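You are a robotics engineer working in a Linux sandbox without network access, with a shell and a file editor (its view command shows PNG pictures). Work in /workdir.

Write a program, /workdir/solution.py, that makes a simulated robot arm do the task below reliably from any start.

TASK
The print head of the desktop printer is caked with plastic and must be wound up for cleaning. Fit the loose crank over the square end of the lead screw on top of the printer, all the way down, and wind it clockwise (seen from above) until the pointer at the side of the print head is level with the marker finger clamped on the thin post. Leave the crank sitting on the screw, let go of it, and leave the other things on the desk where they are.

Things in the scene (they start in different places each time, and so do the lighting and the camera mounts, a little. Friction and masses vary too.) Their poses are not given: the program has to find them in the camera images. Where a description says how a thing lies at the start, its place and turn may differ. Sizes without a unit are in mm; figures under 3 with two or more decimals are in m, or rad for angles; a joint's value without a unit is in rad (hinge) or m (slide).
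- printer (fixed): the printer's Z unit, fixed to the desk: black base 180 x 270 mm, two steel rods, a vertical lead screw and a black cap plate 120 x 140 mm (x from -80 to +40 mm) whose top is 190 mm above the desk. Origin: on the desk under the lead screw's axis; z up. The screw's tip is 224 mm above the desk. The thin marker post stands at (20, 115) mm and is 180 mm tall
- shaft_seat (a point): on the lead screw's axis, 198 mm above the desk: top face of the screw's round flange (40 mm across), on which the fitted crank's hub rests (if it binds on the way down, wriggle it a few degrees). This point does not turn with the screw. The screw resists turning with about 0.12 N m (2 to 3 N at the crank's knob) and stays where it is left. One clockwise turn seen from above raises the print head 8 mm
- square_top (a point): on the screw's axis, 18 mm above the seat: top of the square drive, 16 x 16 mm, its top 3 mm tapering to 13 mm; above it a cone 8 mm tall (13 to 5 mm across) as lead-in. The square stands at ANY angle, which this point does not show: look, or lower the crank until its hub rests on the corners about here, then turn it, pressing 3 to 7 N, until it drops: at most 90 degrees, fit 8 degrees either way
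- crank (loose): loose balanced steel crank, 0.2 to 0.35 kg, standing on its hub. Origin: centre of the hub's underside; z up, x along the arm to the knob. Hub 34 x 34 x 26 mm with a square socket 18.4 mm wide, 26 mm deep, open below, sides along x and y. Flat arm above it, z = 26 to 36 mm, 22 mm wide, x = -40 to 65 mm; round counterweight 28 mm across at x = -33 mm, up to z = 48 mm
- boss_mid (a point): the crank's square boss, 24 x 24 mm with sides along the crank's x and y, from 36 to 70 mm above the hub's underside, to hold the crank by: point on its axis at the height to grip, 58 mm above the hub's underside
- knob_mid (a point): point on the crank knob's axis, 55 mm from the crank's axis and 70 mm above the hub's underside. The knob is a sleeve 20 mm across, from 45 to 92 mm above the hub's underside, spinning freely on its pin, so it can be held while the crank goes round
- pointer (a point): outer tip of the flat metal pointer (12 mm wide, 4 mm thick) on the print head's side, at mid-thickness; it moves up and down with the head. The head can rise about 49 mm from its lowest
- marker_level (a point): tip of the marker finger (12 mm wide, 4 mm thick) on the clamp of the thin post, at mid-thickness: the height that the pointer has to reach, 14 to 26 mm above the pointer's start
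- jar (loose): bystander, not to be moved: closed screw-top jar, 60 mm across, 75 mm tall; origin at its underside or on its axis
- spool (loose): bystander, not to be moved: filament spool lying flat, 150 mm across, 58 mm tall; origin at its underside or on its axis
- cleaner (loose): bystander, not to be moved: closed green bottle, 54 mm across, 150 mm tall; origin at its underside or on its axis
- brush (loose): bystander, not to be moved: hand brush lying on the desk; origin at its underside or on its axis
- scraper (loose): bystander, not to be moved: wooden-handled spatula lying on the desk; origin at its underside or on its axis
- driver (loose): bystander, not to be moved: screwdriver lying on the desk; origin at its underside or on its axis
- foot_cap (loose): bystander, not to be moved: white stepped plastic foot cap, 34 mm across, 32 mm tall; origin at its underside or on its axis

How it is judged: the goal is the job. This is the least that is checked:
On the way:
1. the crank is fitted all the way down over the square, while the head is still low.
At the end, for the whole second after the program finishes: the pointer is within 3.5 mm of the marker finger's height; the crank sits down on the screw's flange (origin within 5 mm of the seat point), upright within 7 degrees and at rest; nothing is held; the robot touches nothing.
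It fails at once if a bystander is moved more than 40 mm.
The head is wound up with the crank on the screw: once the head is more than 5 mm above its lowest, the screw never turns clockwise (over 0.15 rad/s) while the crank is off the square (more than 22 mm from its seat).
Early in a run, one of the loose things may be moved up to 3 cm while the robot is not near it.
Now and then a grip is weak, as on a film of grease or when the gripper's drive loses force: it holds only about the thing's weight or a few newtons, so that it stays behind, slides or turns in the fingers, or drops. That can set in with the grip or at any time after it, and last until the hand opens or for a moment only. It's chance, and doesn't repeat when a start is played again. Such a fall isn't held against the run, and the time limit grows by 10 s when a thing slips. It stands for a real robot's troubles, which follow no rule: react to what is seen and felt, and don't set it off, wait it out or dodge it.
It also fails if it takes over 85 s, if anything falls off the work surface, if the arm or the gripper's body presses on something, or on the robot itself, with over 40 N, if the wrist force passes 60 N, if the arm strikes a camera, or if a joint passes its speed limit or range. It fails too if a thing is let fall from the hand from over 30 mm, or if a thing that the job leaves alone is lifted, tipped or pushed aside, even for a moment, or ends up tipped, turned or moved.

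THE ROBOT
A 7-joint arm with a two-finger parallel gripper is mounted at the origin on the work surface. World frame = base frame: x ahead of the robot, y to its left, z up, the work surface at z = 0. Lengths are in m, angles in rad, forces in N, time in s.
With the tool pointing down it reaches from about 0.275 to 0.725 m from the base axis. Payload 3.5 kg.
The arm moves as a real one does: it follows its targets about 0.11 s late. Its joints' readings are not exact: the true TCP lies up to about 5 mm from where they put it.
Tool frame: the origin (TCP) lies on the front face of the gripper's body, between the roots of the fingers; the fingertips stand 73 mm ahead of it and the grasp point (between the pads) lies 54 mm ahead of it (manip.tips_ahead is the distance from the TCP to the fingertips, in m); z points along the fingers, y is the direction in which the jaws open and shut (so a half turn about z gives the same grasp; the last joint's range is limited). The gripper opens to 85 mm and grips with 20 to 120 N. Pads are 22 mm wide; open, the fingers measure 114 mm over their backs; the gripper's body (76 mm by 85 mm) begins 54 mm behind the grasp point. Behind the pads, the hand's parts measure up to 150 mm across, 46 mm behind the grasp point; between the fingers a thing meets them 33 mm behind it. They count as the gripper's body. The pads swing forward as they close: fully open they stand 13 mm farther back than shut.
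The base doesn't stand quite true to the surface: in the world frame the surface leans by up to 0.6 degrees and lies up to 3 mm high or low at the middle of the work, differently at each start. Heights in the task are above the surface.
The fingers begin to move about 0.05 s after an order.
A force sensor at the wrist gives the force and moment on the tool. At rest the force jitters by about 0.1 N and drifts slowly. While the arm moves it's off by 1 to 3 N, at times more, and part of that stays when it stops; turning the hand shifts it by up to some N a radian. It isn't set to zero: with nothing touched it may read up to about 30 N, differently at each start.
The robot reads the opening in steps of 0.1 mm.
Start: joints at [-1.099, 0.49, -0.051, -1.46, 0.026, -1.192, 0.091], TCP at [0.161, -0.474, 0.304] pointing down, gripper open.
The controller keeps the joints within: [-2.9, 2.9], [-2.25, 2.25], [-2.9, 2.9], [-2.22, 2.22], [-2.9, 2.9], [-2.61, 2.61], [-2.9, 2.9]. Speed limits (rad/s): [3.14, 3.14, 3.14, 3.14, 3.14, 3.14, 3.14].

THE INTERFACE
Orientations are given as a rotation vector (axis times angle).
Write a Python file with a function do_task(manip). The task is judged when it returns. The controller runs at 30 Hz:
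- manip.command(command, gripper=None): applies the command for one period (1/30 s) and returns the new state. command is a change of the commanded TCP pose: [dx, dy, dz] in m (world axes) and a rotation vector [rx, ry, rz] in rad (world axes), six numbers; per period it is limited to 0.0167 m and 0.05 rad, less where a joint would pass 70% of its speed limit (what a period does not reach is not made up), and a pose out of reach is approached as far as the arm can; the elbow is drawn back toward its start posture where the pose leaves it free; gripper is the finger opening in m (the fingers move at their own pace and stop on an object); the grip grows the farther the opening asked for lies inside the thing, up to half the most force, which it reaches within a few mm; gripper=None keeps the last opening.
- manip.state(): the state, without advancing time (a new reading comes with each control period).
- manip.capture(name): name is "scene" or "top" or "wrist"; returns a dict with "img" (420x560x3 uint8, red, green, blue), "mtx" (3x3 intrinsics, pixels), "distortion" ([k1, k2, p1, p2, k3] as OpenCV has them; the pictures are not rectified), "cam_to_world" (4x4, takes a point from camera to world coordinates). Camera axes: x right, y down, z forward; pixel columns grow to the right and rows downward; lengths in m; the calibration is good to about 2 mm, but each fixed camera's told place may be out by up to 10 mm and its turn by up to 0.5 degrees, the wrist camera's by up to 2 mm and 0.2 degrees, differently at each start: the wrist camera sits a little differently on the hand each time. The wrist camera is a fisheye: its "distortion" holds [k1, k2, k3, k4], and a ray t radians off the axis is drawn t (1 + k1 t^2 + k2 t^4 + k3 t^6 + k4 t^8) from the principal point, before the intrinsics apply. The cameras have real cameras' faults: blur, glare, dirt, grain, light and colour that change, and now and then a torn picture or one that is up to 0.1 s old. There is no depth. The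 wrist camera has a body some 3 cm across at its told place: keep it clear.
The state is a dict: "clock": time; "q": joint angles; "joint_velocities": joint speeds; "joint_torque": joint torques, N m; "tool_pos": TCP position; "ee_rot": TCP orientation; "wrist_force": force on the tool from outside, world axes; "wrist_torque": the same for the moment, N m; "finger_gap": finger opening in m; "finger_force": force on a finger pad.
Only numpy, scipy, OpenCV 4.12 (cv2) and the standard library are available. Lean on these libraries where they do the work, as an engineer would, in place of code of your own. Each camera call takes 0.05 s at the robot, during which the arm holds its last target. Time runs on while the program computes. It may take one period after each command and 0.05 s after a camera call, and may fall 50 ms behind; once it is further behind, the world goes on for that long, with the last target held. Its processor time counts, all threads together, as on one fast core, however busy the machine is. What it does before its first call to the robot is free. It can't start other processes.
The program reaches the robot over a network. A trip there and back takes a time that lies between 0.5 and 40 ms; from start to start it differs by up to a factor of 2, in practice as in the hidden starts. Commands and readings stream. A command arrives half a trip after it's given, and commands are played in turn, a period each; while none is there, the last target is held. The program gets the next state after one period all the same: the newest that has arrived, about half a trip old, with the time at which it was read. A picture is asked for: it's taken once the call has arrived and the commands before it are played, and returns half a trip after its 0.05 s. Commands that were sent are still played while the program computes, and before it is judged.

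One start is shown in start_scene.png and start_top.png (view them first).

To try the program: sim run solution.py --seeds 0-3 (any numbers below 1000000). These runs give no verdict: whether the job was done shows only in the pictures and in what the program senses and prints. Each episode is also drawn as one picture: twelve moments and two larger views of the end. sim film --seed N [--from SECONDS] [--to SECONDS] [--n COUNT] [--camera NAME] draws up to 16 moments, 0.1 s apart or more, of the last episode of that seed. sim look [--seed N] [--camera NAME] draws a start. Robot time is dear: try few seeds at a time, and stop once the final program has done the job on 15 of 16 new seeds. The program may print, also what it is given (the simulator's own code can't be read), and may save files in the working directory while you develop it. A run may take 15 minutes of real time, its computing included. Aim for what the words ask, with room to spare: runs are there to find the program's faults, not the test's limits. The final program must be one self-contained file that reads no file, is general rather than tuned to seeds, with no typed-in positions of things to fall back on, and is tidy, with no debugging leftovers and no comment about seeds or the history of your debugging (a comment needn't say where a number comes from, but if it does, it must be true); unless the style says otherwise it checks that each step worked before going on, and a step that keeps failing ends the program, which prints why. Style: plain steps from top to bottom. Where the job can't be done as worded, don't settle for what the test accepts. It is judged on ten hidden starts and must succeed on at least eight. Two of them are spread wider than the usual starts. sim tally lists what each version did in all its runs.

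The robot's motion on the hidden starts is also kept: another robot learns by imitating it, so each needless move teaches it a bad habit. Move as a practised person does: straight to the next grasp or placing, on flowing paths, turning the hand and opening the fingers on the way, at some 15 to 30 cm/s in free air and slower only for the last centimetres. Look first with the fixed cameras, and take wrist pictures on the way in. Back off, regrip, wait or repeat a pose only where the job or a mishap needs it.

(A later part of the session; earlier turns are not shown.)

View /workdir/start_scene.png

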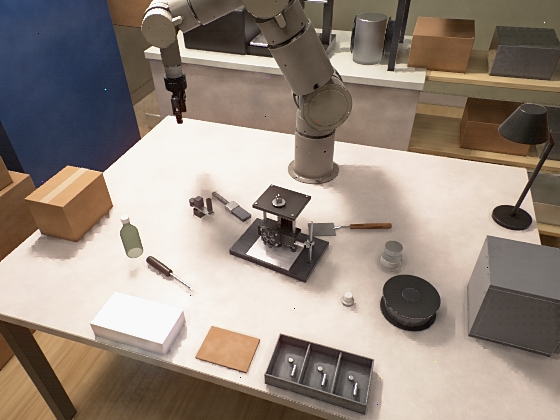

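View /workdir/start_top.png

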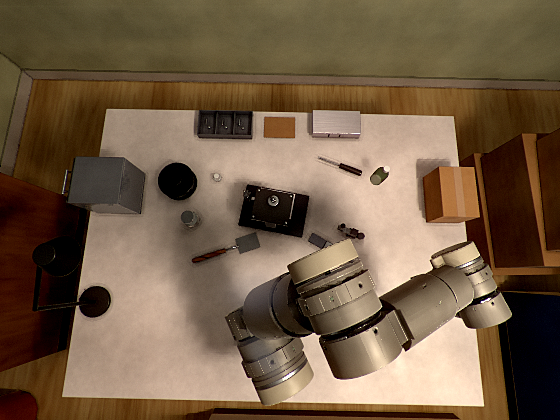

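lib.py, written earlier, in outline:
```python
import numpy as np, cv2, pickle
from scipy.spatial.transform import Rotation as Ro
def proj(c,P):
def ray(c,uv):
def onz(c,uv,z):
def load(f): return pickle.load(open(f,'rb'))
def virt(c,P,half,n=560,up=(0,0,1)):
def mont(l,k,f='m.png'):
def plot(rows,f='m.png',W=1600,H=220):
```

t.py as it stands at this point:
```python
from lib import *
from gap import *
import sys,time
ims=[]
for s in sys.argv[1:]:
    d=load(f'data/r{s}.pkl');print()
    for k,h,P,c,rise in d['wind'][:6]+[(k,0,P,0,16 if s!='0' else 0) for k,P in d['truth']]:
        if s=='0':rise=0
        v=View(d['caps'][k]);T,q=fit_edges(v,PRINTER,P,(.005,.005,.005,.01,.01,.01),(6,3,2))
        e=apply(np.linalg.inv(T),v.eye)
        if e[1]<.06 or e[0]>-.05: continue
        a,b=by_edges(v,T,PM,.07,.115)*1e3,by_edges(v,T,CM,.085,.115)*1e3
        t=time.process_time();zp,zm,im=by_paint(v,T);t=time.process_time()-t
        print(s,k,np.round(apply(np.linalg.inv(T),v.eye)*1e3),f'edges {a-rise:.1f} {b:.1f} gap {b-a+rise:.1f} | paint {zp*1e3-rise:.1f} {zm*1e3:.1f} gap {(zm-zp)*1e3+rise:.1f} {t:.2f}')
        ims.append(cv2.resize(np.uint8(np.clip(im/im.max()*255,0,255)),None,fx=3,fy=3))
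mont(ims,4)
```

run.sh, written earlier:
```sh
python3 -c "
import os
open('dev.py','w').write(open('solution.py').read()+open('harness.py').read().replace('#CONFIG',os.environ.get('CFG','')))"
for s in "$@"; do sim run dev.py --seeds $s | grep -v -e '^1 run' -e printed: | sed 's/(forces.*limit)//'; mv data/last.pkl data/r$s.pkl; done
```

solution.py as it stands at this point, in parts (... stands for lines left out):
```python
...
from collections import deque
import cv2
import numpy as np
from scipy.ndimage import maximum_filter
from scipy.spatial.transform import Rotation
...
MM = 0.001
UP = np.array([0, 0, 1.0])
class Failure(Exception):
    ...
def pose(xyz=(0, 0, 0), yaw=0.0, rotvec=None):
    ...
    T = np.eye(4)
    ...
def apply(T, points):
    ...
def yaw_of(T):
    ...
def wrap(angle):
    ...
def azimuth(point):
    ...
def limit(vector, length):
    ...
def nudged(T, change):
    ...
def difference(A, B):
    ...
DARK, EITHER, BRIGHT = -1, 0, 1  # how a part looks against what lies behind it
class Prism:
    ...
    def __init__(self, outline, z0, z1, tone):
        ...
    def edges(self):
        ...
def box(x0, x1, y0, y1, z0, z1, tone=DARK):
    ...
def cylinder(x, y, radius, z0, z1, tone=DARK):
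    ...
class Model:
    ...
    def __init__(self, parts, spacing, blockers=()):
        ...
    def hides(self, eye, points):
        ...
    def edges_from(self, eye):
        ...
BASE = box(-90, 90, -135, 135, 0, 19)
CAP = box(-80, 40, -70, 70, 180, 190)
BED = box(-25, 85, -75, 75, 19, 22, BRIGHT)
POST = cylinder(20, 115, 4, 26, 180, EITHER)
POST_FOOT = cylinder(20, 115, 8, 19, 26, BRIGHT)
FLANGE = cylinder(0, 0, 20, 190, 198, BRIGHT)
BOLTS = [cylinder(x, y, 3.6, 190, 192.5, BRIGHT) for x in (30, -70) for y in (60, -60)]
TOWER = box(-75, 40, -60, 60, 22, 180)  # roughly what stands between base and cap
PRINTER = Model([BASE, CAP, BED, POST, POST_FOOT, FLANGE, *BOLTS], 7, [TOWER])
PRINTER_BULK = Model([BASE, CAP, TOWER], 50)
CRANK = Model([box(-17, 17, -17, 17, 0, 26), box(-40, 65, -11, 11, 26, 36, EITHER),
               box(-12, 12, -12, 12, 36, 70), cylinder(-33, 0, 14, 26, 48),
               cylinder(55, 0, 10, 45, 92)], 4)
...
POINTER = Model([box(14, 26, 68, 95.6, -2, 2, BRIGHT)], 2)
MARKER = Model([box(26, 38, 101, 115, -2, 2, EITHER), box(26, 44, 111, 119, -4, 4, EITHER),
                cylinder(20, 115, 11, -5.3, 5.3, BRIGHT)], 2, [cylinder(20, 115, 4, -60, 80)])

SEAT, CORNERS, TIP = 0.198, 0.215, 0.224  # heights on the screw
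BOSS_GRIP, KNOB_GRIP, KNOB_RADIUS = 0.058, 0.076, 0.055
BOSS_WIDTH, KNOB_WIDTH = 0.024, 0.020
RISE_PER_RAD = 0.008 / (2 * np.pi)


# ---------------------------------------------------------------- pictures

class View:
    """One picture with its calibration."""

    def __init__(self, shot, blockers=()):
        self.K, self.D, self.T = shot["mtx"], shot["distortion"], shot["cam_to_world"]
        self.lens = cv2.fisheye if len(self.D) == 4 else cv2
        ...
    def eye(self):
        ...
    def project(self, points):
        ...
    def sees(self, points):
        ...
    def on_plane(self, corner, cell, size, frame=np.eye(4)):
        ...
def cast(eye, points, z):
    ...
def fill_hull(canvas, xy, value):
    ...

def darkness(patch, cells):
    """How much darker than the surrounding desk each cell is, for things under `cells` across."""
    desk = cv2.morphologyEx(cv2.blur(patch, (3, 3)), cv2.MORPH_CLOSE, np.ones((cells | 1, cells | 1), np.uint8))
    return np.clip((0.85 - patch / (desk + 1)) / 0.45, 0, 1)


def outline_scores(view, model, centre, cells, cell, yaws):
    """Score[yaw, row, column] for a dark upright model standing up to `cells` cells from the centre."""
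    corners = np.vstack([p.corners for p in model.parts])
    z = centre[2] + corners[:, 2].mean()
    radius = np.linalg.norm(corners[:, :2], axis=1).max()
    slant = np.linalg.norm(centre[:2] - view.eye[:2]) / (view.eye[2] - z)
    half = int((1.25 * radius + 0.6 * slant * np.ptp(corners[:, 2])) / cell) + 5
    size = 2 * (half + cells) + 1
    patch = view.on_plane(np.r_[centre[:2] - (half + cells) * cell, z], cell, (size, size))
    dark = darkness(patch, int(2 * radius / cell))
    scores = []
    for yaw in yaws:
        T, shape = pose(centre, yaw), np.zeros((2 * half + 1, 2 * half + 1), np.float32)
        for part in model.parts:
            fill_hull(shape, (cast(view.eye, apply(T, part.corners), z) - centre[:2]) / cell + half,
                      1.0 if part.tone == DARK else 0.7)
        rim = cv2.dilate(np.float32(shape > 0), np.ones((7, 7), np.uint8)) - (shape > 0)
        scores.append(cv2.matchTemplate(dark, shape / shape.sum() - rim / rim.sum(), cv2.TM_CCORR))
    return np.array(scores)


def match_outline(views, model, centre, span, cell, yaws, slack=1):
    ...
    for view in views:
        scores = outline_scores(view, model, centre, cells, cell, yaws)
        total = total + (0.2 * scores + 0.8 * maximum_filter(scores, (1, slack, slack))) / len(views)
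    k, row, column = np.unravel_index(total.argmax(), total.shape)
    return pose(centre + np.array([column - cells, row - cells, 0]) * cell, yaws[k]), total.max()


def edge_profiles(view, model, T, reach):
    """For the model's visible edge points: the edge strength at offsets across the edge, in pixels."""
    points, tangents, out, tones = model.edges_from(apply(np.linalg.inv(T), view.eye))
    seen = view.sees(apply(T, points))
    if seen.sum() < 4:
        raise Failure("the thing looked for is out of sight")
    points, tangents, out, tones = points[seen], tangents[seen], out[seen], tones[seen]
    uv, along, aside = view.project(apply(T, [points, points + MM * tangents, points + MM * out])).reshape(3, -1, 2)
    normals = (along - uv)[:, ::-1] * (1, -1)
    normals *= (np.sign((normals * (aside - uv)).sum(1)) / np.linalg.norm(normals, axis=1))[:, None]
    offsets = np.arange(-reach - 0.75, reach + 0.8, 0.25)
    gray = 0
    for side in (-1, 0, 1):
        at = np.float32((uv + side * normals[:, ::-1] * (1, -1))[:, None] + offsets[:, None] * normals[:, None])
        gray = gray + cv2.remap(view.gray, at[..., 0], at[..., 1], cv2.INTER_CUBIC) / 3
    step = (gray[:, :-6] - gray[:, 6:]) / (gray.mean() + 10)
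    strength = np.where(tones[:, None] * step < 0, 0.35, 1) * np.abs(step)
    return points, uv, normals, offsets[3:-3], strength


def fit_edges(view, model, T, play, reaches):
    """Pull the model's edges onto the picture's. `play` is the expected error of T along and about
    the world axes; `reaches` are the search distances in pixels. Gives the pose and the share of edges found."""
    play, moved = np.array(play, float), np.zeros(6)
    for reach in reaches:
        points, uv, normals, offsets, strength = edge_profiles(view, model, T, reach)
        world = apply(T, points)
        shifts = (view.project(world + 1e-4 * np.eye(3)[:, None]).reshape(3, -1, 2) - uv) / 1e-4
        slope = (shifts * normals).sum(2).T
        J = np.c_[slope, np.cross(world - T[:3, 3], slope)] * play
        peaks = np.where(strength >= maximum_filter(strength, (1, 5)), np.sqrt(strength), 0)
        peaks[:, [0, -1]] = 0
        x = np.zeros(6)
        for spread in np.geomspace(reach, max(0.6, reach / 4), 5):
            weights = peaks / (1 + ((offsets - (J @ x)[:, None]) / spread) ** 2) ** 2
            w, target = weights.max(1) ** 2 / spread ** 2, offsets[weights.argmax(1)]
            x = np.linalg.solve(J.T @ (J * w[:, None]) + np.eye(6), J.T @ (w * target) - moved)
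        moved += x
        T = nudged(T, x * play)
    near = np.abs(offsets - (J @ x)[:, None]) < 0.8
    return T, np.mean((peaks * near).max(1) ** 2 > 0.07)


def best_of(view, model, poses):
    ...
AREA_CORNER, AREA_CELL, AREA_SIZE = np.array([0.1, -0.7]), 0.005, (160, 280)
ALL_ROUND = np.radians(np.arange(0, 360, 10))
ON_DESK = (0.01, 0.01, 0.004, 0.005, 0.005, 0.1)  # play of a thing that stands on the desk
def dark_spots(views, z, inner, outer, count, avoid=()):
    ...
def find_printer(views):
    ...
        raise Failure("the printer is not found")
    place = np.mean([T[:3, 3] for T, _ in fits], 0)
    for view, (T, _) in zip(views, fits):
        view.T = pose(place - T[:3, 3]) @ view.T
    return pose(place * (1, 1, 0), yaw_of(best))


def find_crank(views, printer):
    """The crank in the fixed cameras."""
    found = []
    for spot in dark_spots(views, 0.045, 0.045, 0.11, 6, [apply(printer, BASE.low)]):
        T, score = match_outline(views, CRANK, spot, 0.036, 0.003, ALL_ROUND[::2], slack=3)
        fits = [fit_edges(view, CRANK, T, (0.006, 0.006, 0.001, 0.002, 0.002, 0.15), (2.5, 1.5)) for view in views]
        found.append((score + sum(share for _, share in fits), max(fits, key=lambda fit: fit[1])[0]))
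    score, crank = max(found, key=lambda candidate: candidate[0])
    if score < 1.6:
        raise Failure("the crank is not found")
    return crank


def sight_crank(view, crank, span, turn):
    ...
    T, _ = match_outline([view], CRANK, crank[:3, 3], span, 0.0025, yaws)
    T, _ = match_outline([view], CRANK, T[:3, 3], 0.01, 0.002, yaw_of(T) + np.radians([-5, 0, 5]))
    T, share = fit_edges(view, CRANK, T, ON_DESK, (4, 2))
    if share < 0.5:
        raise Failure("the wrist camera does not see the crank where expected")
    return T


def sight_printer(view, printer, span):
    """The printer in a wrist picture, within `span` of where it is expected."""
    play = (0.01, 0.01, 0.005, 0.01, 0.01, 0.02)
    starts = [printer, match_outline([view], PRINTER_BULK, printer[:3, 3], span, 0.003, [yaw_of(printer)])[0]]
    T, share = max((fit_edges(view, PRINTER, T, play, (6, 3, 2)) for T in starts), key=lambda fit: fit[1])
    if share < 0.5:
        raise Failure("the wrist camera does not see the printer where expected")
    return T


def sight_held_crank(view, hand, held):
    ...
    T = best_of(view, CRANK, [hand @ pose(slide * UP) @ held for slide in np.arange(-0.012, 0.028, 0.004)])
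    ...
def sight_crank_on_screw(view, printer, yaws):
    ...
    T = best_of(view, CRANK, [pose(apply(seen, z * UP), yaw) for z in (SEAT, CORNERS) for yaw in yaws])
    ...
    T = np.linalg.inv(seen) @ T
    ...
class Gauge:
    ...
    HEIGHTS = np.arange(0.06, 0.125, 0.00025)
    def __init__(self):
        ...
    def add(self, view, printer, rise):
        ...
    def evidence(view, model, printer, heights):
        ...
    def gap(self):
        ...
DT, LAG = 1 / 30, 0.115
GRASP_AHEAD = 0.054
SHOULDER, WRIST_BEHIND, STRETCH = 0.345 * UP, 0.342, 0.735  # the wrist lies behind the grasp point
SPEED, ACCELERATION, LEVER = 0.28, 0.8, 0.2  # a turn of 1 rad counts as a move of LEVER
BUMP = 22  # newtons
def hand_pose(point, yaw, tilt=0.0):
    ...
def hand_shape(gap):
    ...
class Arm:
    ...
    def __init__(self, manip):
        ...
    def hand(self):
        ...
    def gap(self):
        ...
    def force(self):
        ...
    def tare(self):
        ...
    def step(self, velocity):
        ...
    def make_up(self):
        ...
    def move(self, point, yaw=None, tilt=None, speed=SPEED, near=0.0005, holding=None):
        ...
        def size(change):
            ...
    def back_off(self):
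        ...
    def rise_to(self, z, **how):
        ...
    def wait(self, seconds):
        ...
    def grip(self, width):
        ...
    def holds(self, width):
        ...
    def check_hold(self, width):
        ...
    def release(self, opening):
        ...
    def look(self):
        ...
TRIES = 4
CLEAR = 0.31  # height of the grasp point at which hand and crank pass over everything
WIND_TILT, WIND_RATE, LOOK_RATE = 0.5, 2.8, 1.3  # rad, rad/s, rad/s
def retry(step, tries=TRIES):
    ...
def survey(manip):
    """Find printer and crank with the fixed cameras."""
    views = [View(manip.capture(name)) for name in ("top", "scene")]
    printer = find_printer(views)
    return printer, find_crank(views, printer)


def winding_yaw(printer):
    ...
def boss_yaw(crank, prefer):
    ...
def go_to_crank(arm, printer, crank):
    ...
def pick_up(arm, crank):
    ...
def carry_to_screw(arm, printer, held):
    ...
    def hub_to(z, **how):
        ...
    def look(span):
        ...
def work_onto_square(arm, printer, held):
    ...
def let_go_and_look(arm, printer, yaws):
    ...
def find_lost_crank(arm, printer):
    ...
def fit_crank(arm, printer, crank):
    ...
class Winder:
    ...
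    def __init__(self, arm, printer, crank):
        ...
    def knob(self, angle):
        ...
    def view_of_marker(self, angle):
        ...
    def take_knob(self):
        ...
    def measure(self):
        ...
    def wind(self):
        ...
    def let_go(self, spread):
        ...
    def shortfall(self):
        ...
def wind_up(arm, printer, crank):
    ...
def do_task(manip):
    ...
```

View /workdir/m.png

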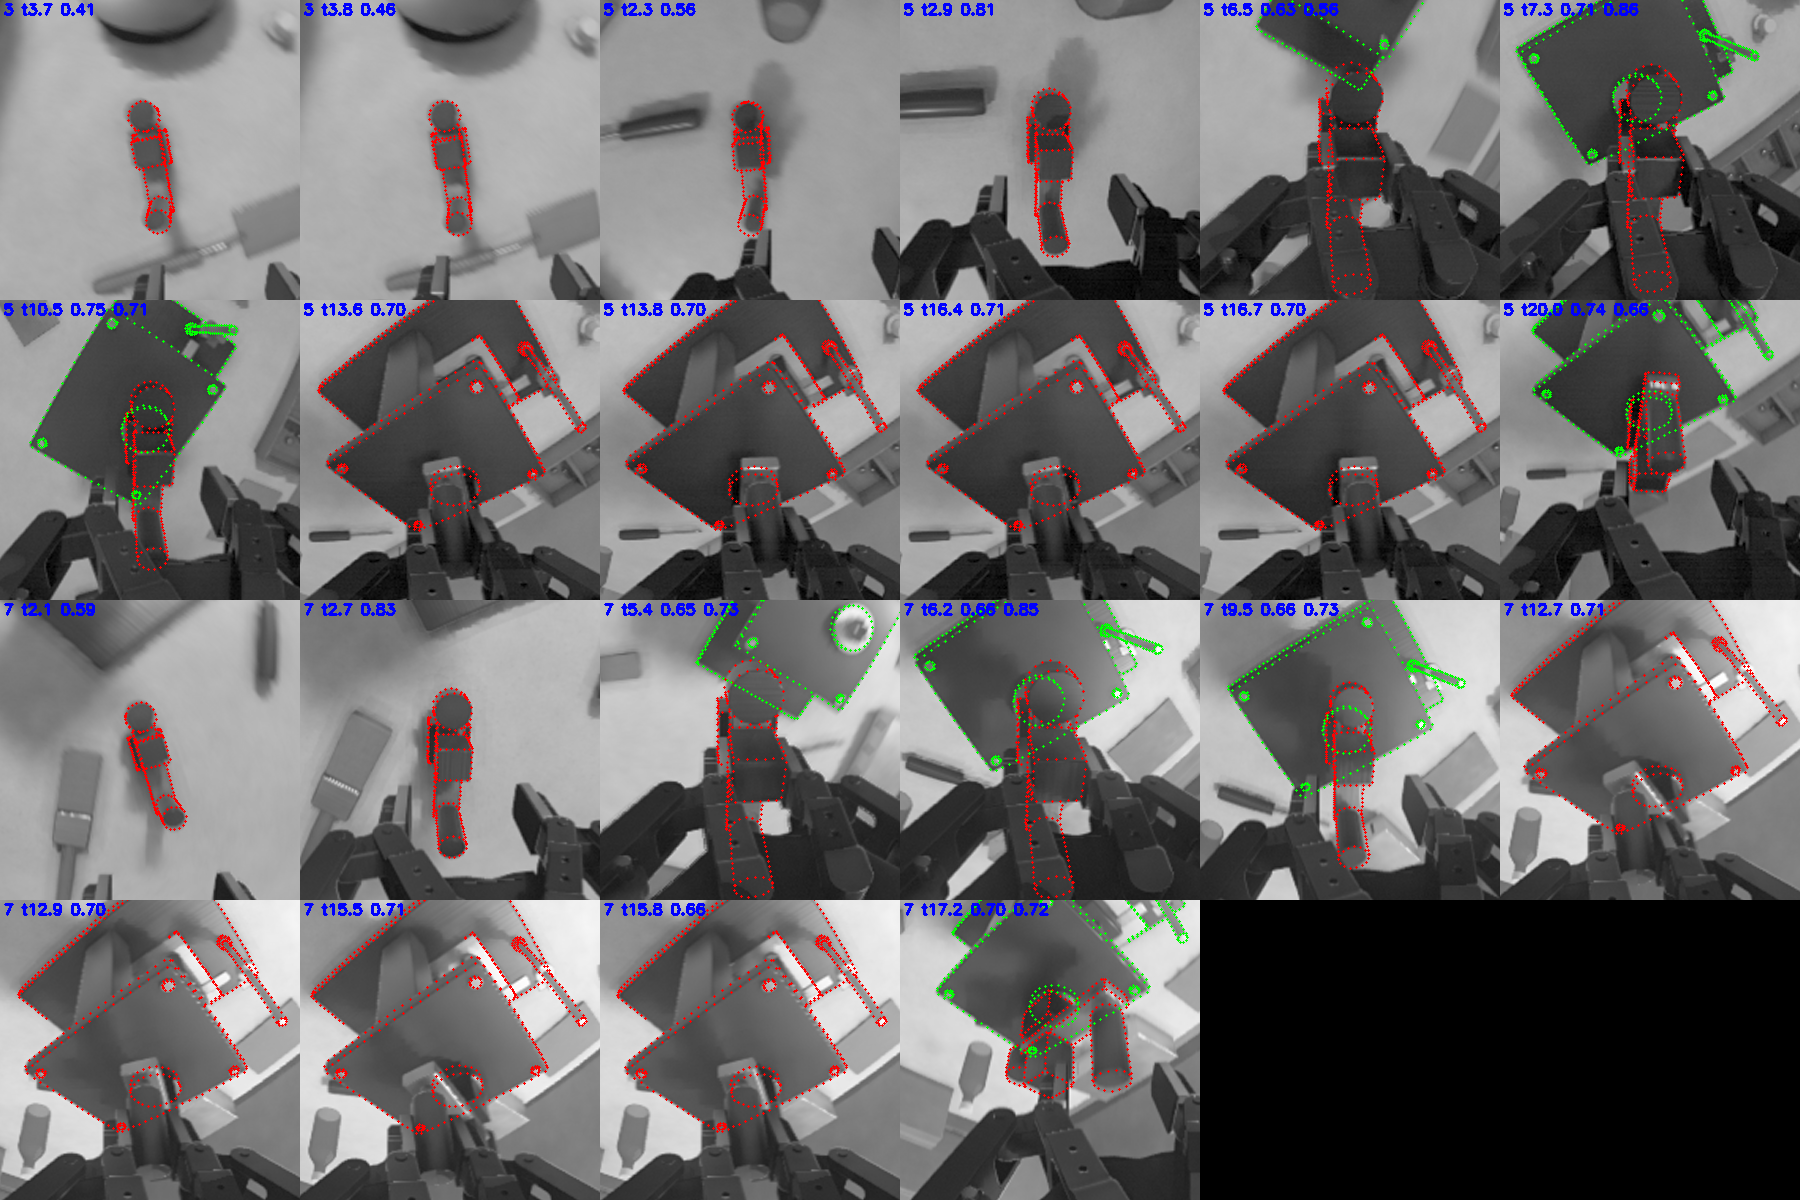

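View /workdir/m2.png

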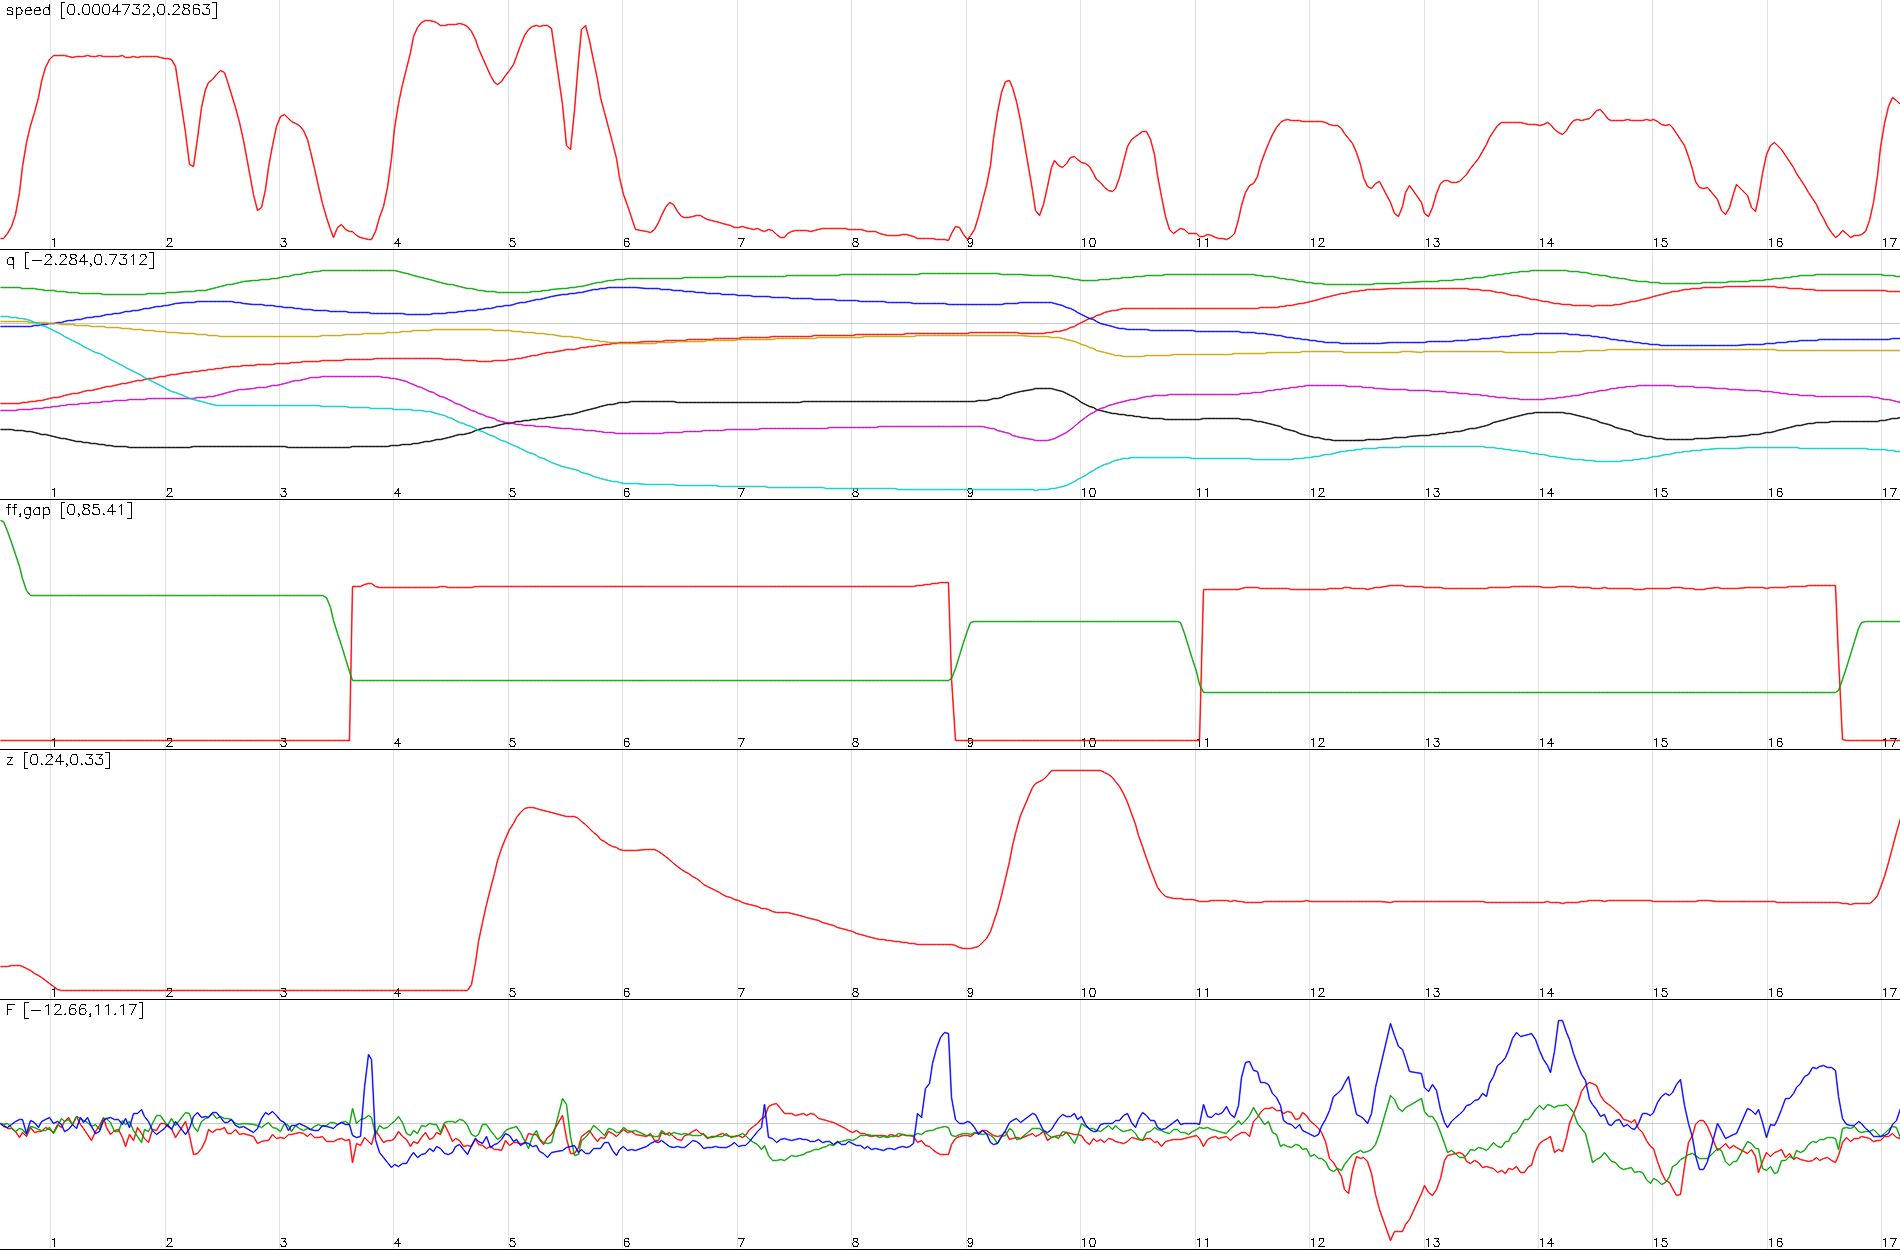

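```bash
cd /workdir; cat > g.py <<'E'
from lib import *
from solution import *
import sys
ims=[];H=np.arange(.07,.115,.00025)
for s in sys.argv[1:]:
    d=load(f'data/r{s}.pkl');row=[]
    for k,P,rise in d['wind'][:4]+[(*d['truth'][0],0)]:
        v=View(d['caps'][k]);T=sight_printer(v,P,.02);v.blockers.append((Model([CAP],1000),T))
        p,m=(H[Gauge.evidence(v,M,T,H).argmax()] for M in(POINTER,MARKER))
        print(s,np.round(apply(np.linalg.inv(T),v.eye)*1e3),f'{(p-rise)*1e3:.1f} {m*1e3:.1f} {(m-p+rise)*1e3:.1f}')
        row.append(overlay(v,[(POINTER,T@pose(p*UP)),(MARKER,T@pose(m*UP)),(PRINTER,T)],apply(T,[.025,.1,.09]),24 if rise else 40,380))
    ims+=row+[row[0]*0]*(5-len(row))
mont(ims,5)
E
python3 g.py 5 7
```

View /workdir/m.png

```text
5 [-166.   84.  351.] 78.6 98.5 19.9
5 [-160.   97.  351.] 79.0 98.5 19.5
5 [-167.   84.  351.] 79.1 98.5 19.4
5 [-160.   96.  351.] 78.8 98.8 20.0
5 [-74. 108. 244.] 105.3 101.8 -3.5
7 [-164.   79.  347.] 81.8 95.0 13.2
7 [-160.   93.  347.] 81.9 96.8 14.8
7 [-165.   78.  347.] 82.3 95.8 13.5
7 [-162.   91.  347.] 81.9 97.5 15.6
7 [-74. 112. 239.] 93.3 95.0 1.8
```

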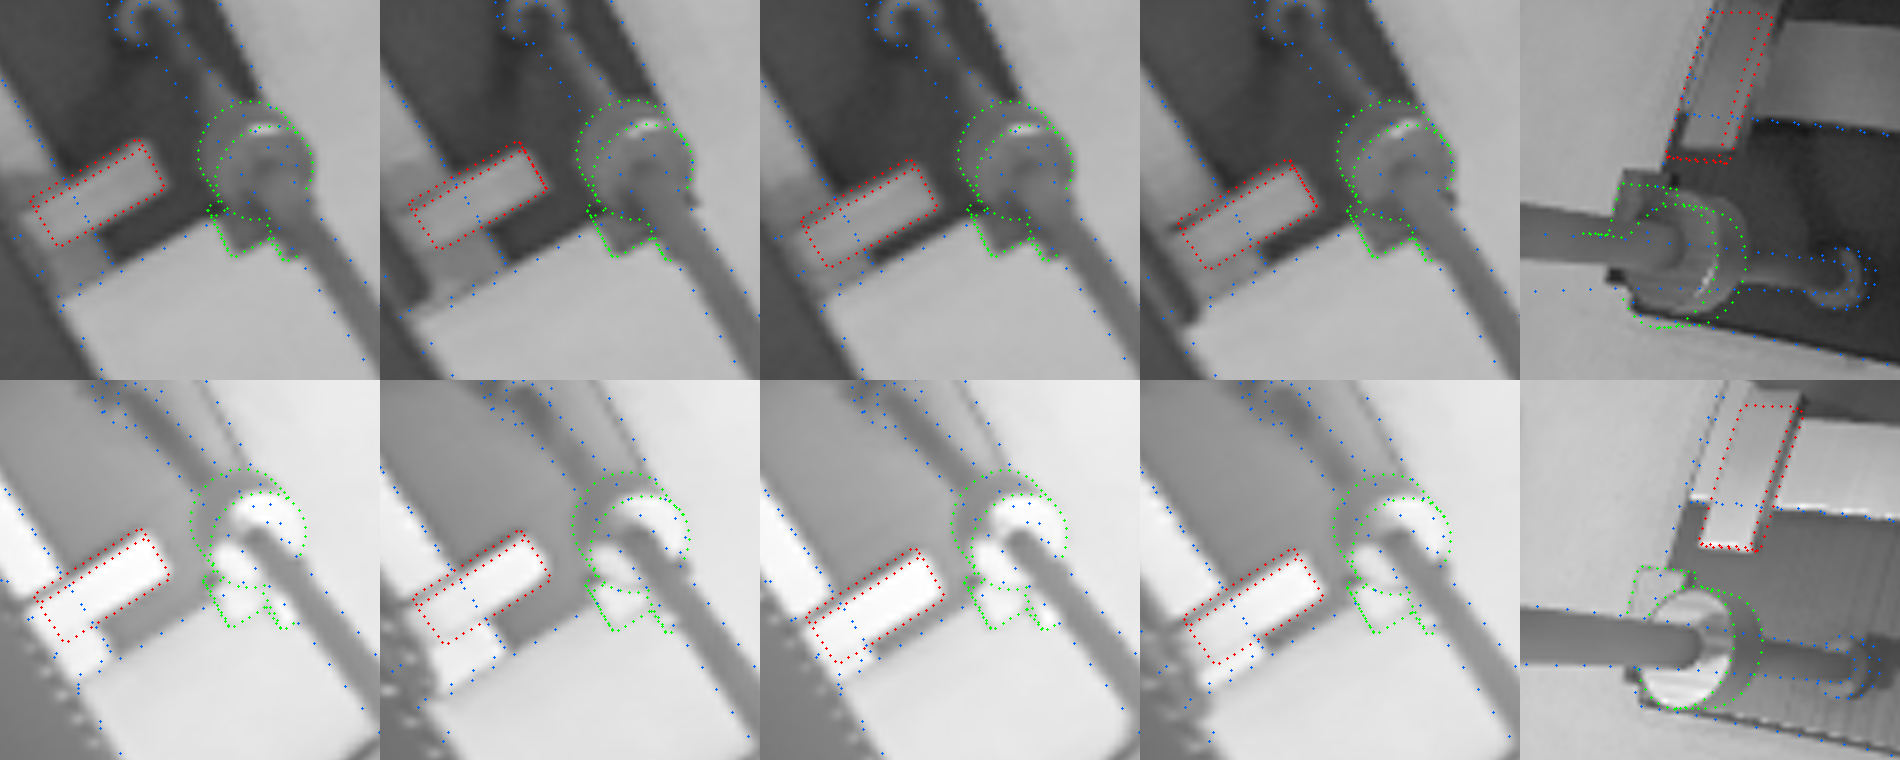

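```bash
cd /workdir; cat > drop.sh <<'E'
# usage: drop.sh seed step delay
CFG="
TRUTH=False
def FAULT(s,g):
    if G.get('step')=='$2' and 't0' not in G: G['t0']=G['t']+$3
    if 't0' in G and G['t0']<s['clock']<G['t0']+${4:-0.3}: return ${5:-0.03}
    return g
$EXTRA
" bash run.sh $1
E
export EXTRA="
def find_lost_crank(arm,p):
    arm.wait(.5);arm.look();arm.manip.capture('scene');raise Failure('lost')
TRIES=2"
bash drop.sh 5 carry_to_screw .55; bash drop.sh 7 carry_to_screw 1.0; bash drop.sh 0 carry_to_screw 1.4; bash drop.sh 1 carry_to_screw 1.8;  bash drop.sh 11 carry_to_screw 2.5; bash drop.sh 9 carry_to_screw 2.4
cat > t.py <<'E'
from lib import *
l=[]
for s in (5,7,0,1,11,9):
    C=load(f'data/r{s}.pkl')['caps'];l+=[C[-2]['img'][:300,80:480,::-1],cv2.resize(C[-1]['img'][130:340,130:410,::-1],(400,300))]
mont(l,4)
E
python3 t.py
```

View /workdir/m.png

```text
seed 5: ran (4.26 s, 0.34 s of it while the program computed)
  peaks : {'wrist_N': 2.5, 'joint_speed': 0.24}
    the wrist camera does not see the crank where expected; trying again
    the wrist camera does not see the crank where expected; trying again
    stopped: lost
    survey@0.0 fit_crank@0.0 go_to_cra@0.0 pick_up@2.2 find_lost@2.2 end@2.8
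    shares c0.49 c0.49 gaps None
seed 5 drawn, picture: /workdir/pics/film_26_5.png
seed 7: ran (7.13 s, 0.35 s of it while the program computed)
  peaks : {'wrist_N': 7.5, 'joint_speed': 0.26}
    the crank slipped out of the fingers; trying again
    stopped: lost
    survey@0.0 fit_crank@0.0 go_to_cra@0.0 pick_up@2.1 carry_to_@3.7 find_lost@5.2 end@5.7
    shares c0.59 c0.83 gaps None
seed 7 drawn, picture: /workdir/pics/film_27_7.png
seed 0: ran (9.0 s, 0.35 s of it while the program computed)
  peaks : {'wrist_N': 7.11, 'joint_speed': 0.51}
    the crank slipped out of the fingers; trying again
    stopped: lost
    survey@0.0 fit_crank@0.0 go_to_cra@0.0 pick_up@3.5 carry_to_@5.2 find_lost@7.1 end@7.6
    shares c0.63 c0.74 c0.18 p0.81 gaps None
seed 0 drawn, picture: /workdir/pics/film_28_0.png
seed 1: ran (7.75 s, 0.35 s of it while the program computed)
  peaks : {'wrist_N': 5.86, 'joint_speed': 0.31}
    the crank slipped out of the fingers; trying again
    stopped: lost
    survey@0.0 fit_crank@0.0 go_to_cra@0.0 pick_up@1.9 carry_to_@3.5 find_lost@5.8 end@6.3
    shares c0.64 c0.74 c0.09 p0.62 gaps None
seed 1 drawn, picture: /workdir/pics/film_29_1.png
seed 11: ran (10.57 s, 0.34 s of it while the program computed)
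  peaks : {'wrist_N': 7.36, 'joint_speed': 0.22}
    the crank slipped out of the fingers; trying again
    stopped: lost
    survey@0.0 fit_crank@0.0 go_to_cra@0.0 pick_up@3.8 carry_to_@5.5 find_lost@8.7 end@9.2
    shares c0.61 c0.64 c0.63 p0.59 c0.19 p0.83 gaps None
seed 11 drawn, picture: /workdir/pics/film_30_11.png
seed 9: ran (10.07 s, 0.34 s of it while the program computed)
  peaks : {'wrist_N': 8.31, 'joint_speed': 0.45}
    the crank slipped out of the fingers; trying again
    stopped: lost
    survey@0.0 fit_crank@0.0 go_to_cra@0.0 pick_up@3.6 carry_to_@5.2 find_lost@8.1 end@8.6
    shares c0.71 c0.75 c0.74 p0.88 c0.23 p0.79 gaps None
seed 9 drawn, picture: /workdir/pics/film_31_9.png
```

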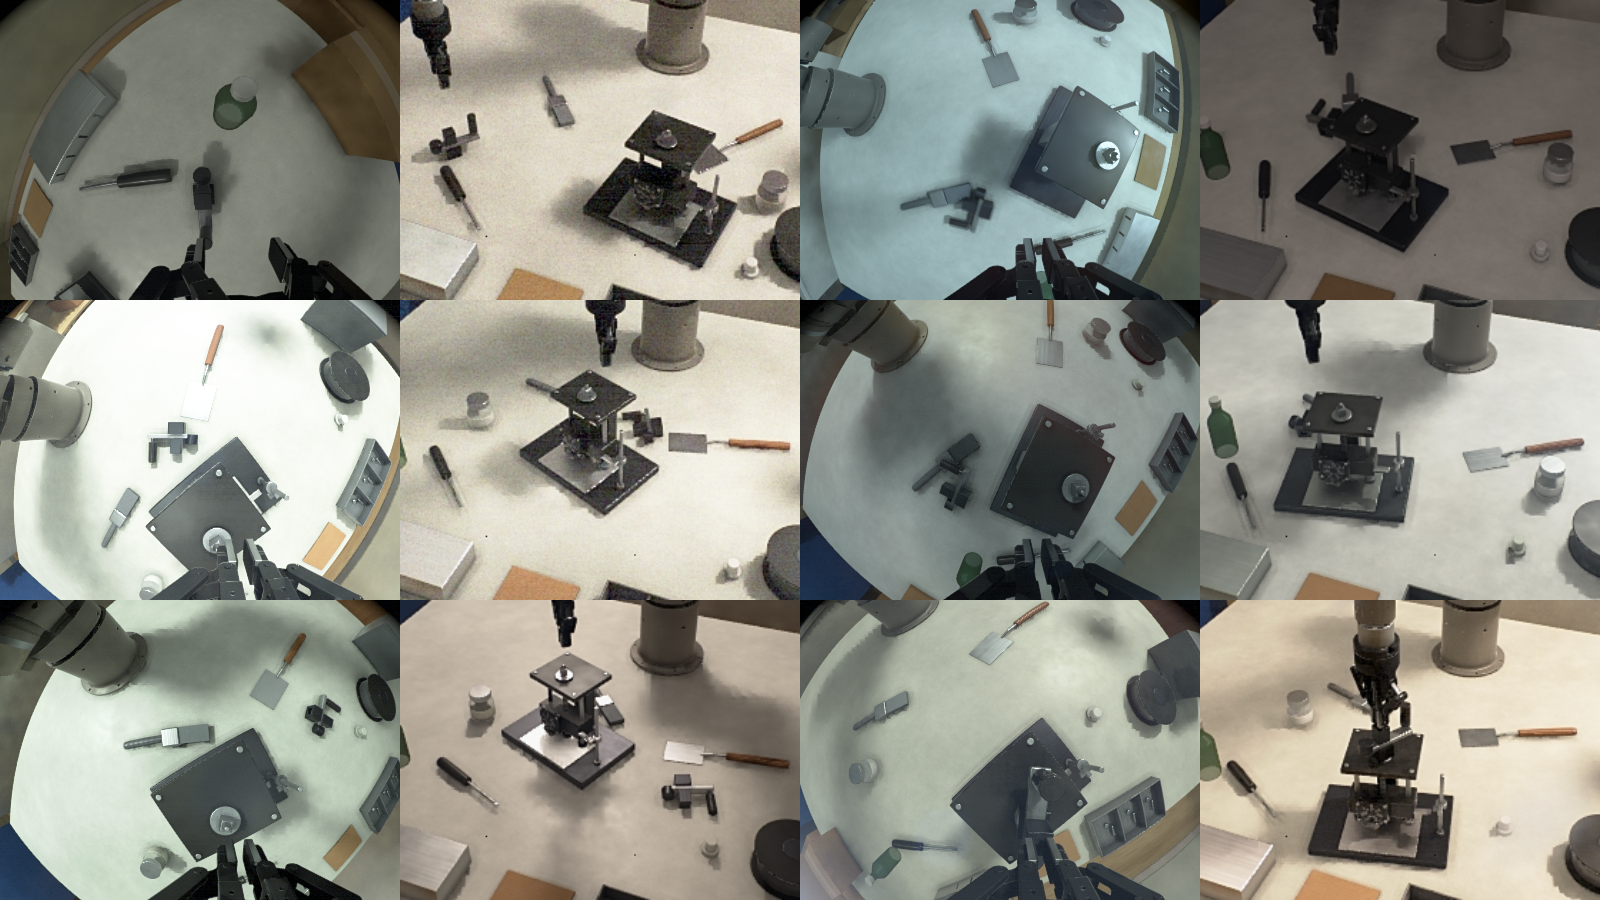

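```bash
cd /workdir; for s in 7 0 1 11 9; do cp data/r$s.pkl data/drop$s.pkl; done; cat > ed.py <<'E'
def sub(a,b,n=1):
    global s
    assert s.count(a)>=1,a
    s=s.replace(a,b) if n==0 else s.replace(a,b,n)
def between(a,b,new):
    global s
    i=s.index(a);j=s.index(b,i+1);s=s[:i]+new+s[j:]
s=open('solution.py').read()
def save(): open('solution.py','w').write(s)
E
cat > e1.py <<'E'
exec(open('ed.py').read())
sub("RISE_PER_RAD = 0.008 / (2 * np.pi)\n","""RISE_PER_RAD = 0.008 / (2 * np.pi)
STANDING = np.eye(4)
# Fallen over, the crank rests on the hub's edge and the knob's end.
LYING = [pose((0, side * 0.04, 0.0196), rotvec=(side * np.radians(96), 0, 0)) for side in (1, -1)]
""")
between("def outline_scores","def edge_profiles",'''def outline_scores(view, model, rest, centre, cells, cell, yaws):
    """Score[yaw, row, column] for a dark model, resting as given, up to `cells` cells from the centre."""
    parts = [(apply(rest, part.corners), 1.0 if part.tone == DARK else 0.7) for part in model.parts]
    corners = np.vstack([points for points, _ in parts])
    z = centre[2] + corners[:, 2].mean()
    radius = np.linalg.norm(corners[:, :2], axis=1).max()
    slant = np.linalg.norm(centre[:2] - view.eye[:2]) / (view.eye[2] - z)
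    half = int((1.25 * radius + 0.6 * slant * np.ptp(corners[:, 2])) / cell) + 5
    size = 2 * (half + cells) + 1
    dark = darkness(view.on_plane(np.r_[centre[:2] - (half + cells) * cell, z], cell, (size, size)),
                    int(2 * radius / cell))
    scores = []
    for yaw in yaws:
        T, shape = pose(centre, yaw), np.zeros((2 * half + 1, 2 * half + 1), np.float32)
        for points, weight in parts:
            fill_hull(shape, (cast(view.eye, apply(T, points), z) - centre[:2]) / cell + half, weight)
        rim = cv2.dilate(np.float32(shape > 0), np.ones((7, 7), np.uint8)) - (shape > 0)
        scores.append(cv2.matchTemplate(dark, shape / shape.sum() - rim / rim.sum(), cv2.TM_CCORR))
    return np.array(scores)


def match_outline(views, model, centre, span, cell, yaws, slack=1, rest=STANDING):
    """Best pose within `span` of the centre, and its score; the views may disagree by `slack` cells."""
    cells = round(span / cell)
    total = 0
    for view in views:
        scores = outline_scores(view, model, rest, centre, cells, cell, yaws)
        total = total + (0.2 * scores + 0.8 * maximum_filter(scores, (1, slack, slack))) / len(views)
    k, row, column = np.unravel_index(total.argmax(), total.shape)
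    return pose(centre + np.array([column - cells, row - cells, 0]) * cell, yaws[k]) @ rest, total.max()


''')
sub('''        x = np.zeros(6)
        for spread in np.geomspace(reach, max(0.6, reach / 4), 5):
''','''        x = np.zeros(6)
        if reach == reaches[0]:
            x[:2] = best_shift(J[:, :2], offsets, strength)
        for spread in np.geomspace(max(reach / 2, 1.5), max(0.6, reach / 4), 5):
''')
sub('''def fit_edges(''','''def best_shift(slopes, offsets, strength):
    """The level shift that puts the most edge strength under the model's edges."""
    steps = np.linspace(-1, 1, 13) * offsets[-1] / np.linalg.norm(slopes, axis=1).mean()
    shifts = np.stack(np.meshgrid(steps, steps), -1).reshape(-1, 2)
    columns = np.round((shifts @ slopes.T - offsets[0]) / (offsets[1] - offsets[0])).astype(int)
    padded = np.pad(np.sqrt(strength), ((0, 0), (1, 1)))
    return shifts[padded[np.arange(len(slopes)), np.clip(columns + 1, 0, len(offsets) + 1)].sum(1).argmax()]


def fit_edges(''')
between("def find_crank","def sight_printer",'''def find_crank(views, printer, rests):
    """The crank, resting in one of the given ways anywhere on the desk."""
    play = (0.006, 0.006, 0.002, 0.002, 0.002, 0.15)
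    best, crank = 0, None
    for spot in dark_spots(views, 0.035, 0.045, 0.11, 5 + len(rests), [apply(printer, BASE.low)]):
        for rest in rests if any(view.sees(spot[None])[0] for view in views) else ():
            T, score = match_outline(views, CRANK, spot, 0.039, 0.003, ALL_ROUND[::2], 3, rest)
            fits = [fit_edges(view, CRANK, T, play, (2.5, 1.5)) for view in views]
            score = score / 2 + np.mean([share for _, share in fits])
            if score > best:
                best, crank = score, max(fits, key=lambda fit: fit[1])[0]
    if best < 0.8:
        raise Failure("the crank is not found")
    return crank


def rest_of(crank):
    """The way of resting that is closest to this pose."""
    return max((STANDING, *LYING), key=lambda rest: rest[2, :3] @ crank[2, :3])


def sight_crank(view, crank, span, turn):
    """The crank on the desk in a wrist picture, within `span` and `turn` degrees of where it is expected."""
    rest, T = rest_of(crank), crank
    for reach, cell, turns in ((span, 0.0025, np.arange(-turn, turn + 1, 10)), (0.01, 0.002, (-5, 0, 5))):
        foot = T @ np.linalg.inv(rest)
        T, score = match_outline([view], CRANK, foot[:3, 3] * (1, 1, 0), reach, cell,
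                                 yaw_of(foot) + np.radians(turns), rest=rest)
    T, share = fit_edges(view, CRANK, T, ON_DESK, (4, 2))
    if score / 2 + share < 0.6:
        raise Failure("the wrist camera does not see the crank where expected")
    return T


''')
sub("find_crank(views, printer)\n","find_crank(views, printer, [STANDING])\n")
save()
E
python3 e1.py; cat > t.py <<'E'
from lib import *
import solution as S
from solution import *
import time,re,inspect
exec(inspect.getsource(find_crank).replace("            if score > best","            SC.append(round(float(score),2))\n            if score > best").replace('< 0.8','< 0'))
for i in range(16):
    C=load(f'data/s{i}.pkl')['caps'];V=[View(C[1]),View(C[0])];P=find_printer(V);SC=[];T=find_crank(V,P,[STANDING]);print(i,P[:2,3],T[:2,3],round(np.degrees(yaw_of(T))),sorted(SC)[::-1])
ims=[]
for s in (7,0,1,11,9):
    d=load(f'data/drop{s}.pkl');C=d['caps'];st=d['log'][-1][0];h=pose(st['tool_pos'],rotvec=st['ee_rot'])@pose(.054*UP)
    v=View(C[-2],[(hand_shape(.01),h)]);P=sight_printer(v,find_printer([View(C[1]),View(C[2])]),.04);SC=[];t=time.process_time()
    try: T=find_crank([v],P,[STANDING,*LYING])
    except Failure as e: print(e);continue
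    print(s,T[:3,3],T[2,:3],sorted(SC)[::-1][:8],time.process_time()-t)
    ims.append(overlay(v,[(CRANK,T),(PRINTER,P)],T[:3,3],50))
ims.append(cv2.resize(C[-1]['img'][170:270,200:300,::-1],(380,380),interpolation=2))
mont(ims,3)
E
OMP_NUM_THREADS=1 python3 t.py
```

View /workdir/m.png

```text
0 [ 0.5017 -0.0399] [0.4909 0.2365] 53 [1.13, 0.79, 0.75, 0.54, 0.52, 0.44]
1 [ 0.5864 -0.0855] [ 0.4356 -0.4511] 33 [1.09, 1.07, 0.7, 0.6, 0.41, 0.39]
2 [ 0.5399 -0.0934] [0.3539 0.3731] -25 [1.14, 0.7, 0.65, 0.64, 0.58, 0.46]
3 [ 0.5933 -0.0867] [0.4502 0.3354] -154 [0.93, 0.75, 0.52, 0.49, 0.48, 0.46]
4 [0.4953 0.0986] [ 0.5362 -0.3356] 63 [1.21, 1.21, 0.54, 0.47, 0.45, 0.38]
5 [0.5778 0.1371] [ 0.5782 -0.3543] 140 [1.17, 1.17, 0.65, 0.6, 0.54, 0.49]
6 [0.6287 0.0499] [ 0.4748 -0.3768] 13 [1.08, 1.07, 0.69, 0.64, 0.54, 0.52]
7 [ 0.6054 -0.0573] [ 0.4463 -0.2512] -128 [1.02, 1.02, 0.75, 0.59, 0.53, 0.47]
8 [0.5604 0.0321] [ 0.4973 -0.2364] -88 [1.06, 0.79, 0.6, 0.55, 0.46, 0.39]
9 [0.6763 0.0198] [0.4871 0.2999] 60 [1.01, 0.61, 0.6, 0.56, 0.55, 0.54]
10 [ 0.6261 -0.1057] [0.5089 0.2722] -79 [1.25, 0.75, 0.72, 0.61, 0.5, 0.43]
11 [ 0.4322 -0.1181] [0.5526 0.2881] 120 [1.17, 0.55, 0.51, 0.45, 0.42, 0.39]
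12 [ 0.5071 -0.0102] [0.4264 0.3301] 5 [1.08, 1.04, 0.68, 0.55, 0.51, 0.44]
13 [0.5533 0.0527] [0.5524 0.4345] 163 [1.09, 0.89, 0.87, 0.83, 0.68, 0.62]
14 [0.6212 0.1104] [0.5286 0.4059] -49 [1.14, 1.14, 0.71, 0.65, 0.62, 0.59]
15 [ 0.5184 -0.0163] [0.5698 0.3175] -42 [1.23, 0.79, 0.62, 0.52, 0.5, 0.45]
7 [0.3925 0.3807 0.0196] [ 0.      0.9945 -0.1045] [0.83, 0.82, 0.82, 0.7, 0.58, 0.46] 0.1172678549999997
0 [0.3507 0.0911 0.0193] [-0.     -0.9945 -0.1045] [1.16, 1.15, 0.64, 0.54, 0.54, 0.49, 0.49, 0.47] 0.3408451639999992
1 [ 0.4776 -0.2512  0.0196] [ 0.     -0.9945 -0.1045] [0.88, 0.62, 0.59, 0.5, 0.48, 0.48, 0.43, 0.41] 0.3998268220000005
11 [0.4936 0.1759 0.0193] [-0.      0.9945 -0.1046] [0.98, 0.64, 0.57, 0.57, 0.47, 0.47, 0.45, 0.36] 0.24106396799999974
9 [ 0.6318 -0.2994  0.0196] [-0.     -0.9945 -0.1046] [0.55, 0.49, 0.44, 0.44, 0.42, 0.41, 0.39, 0.38] 0.49144087500000033
```

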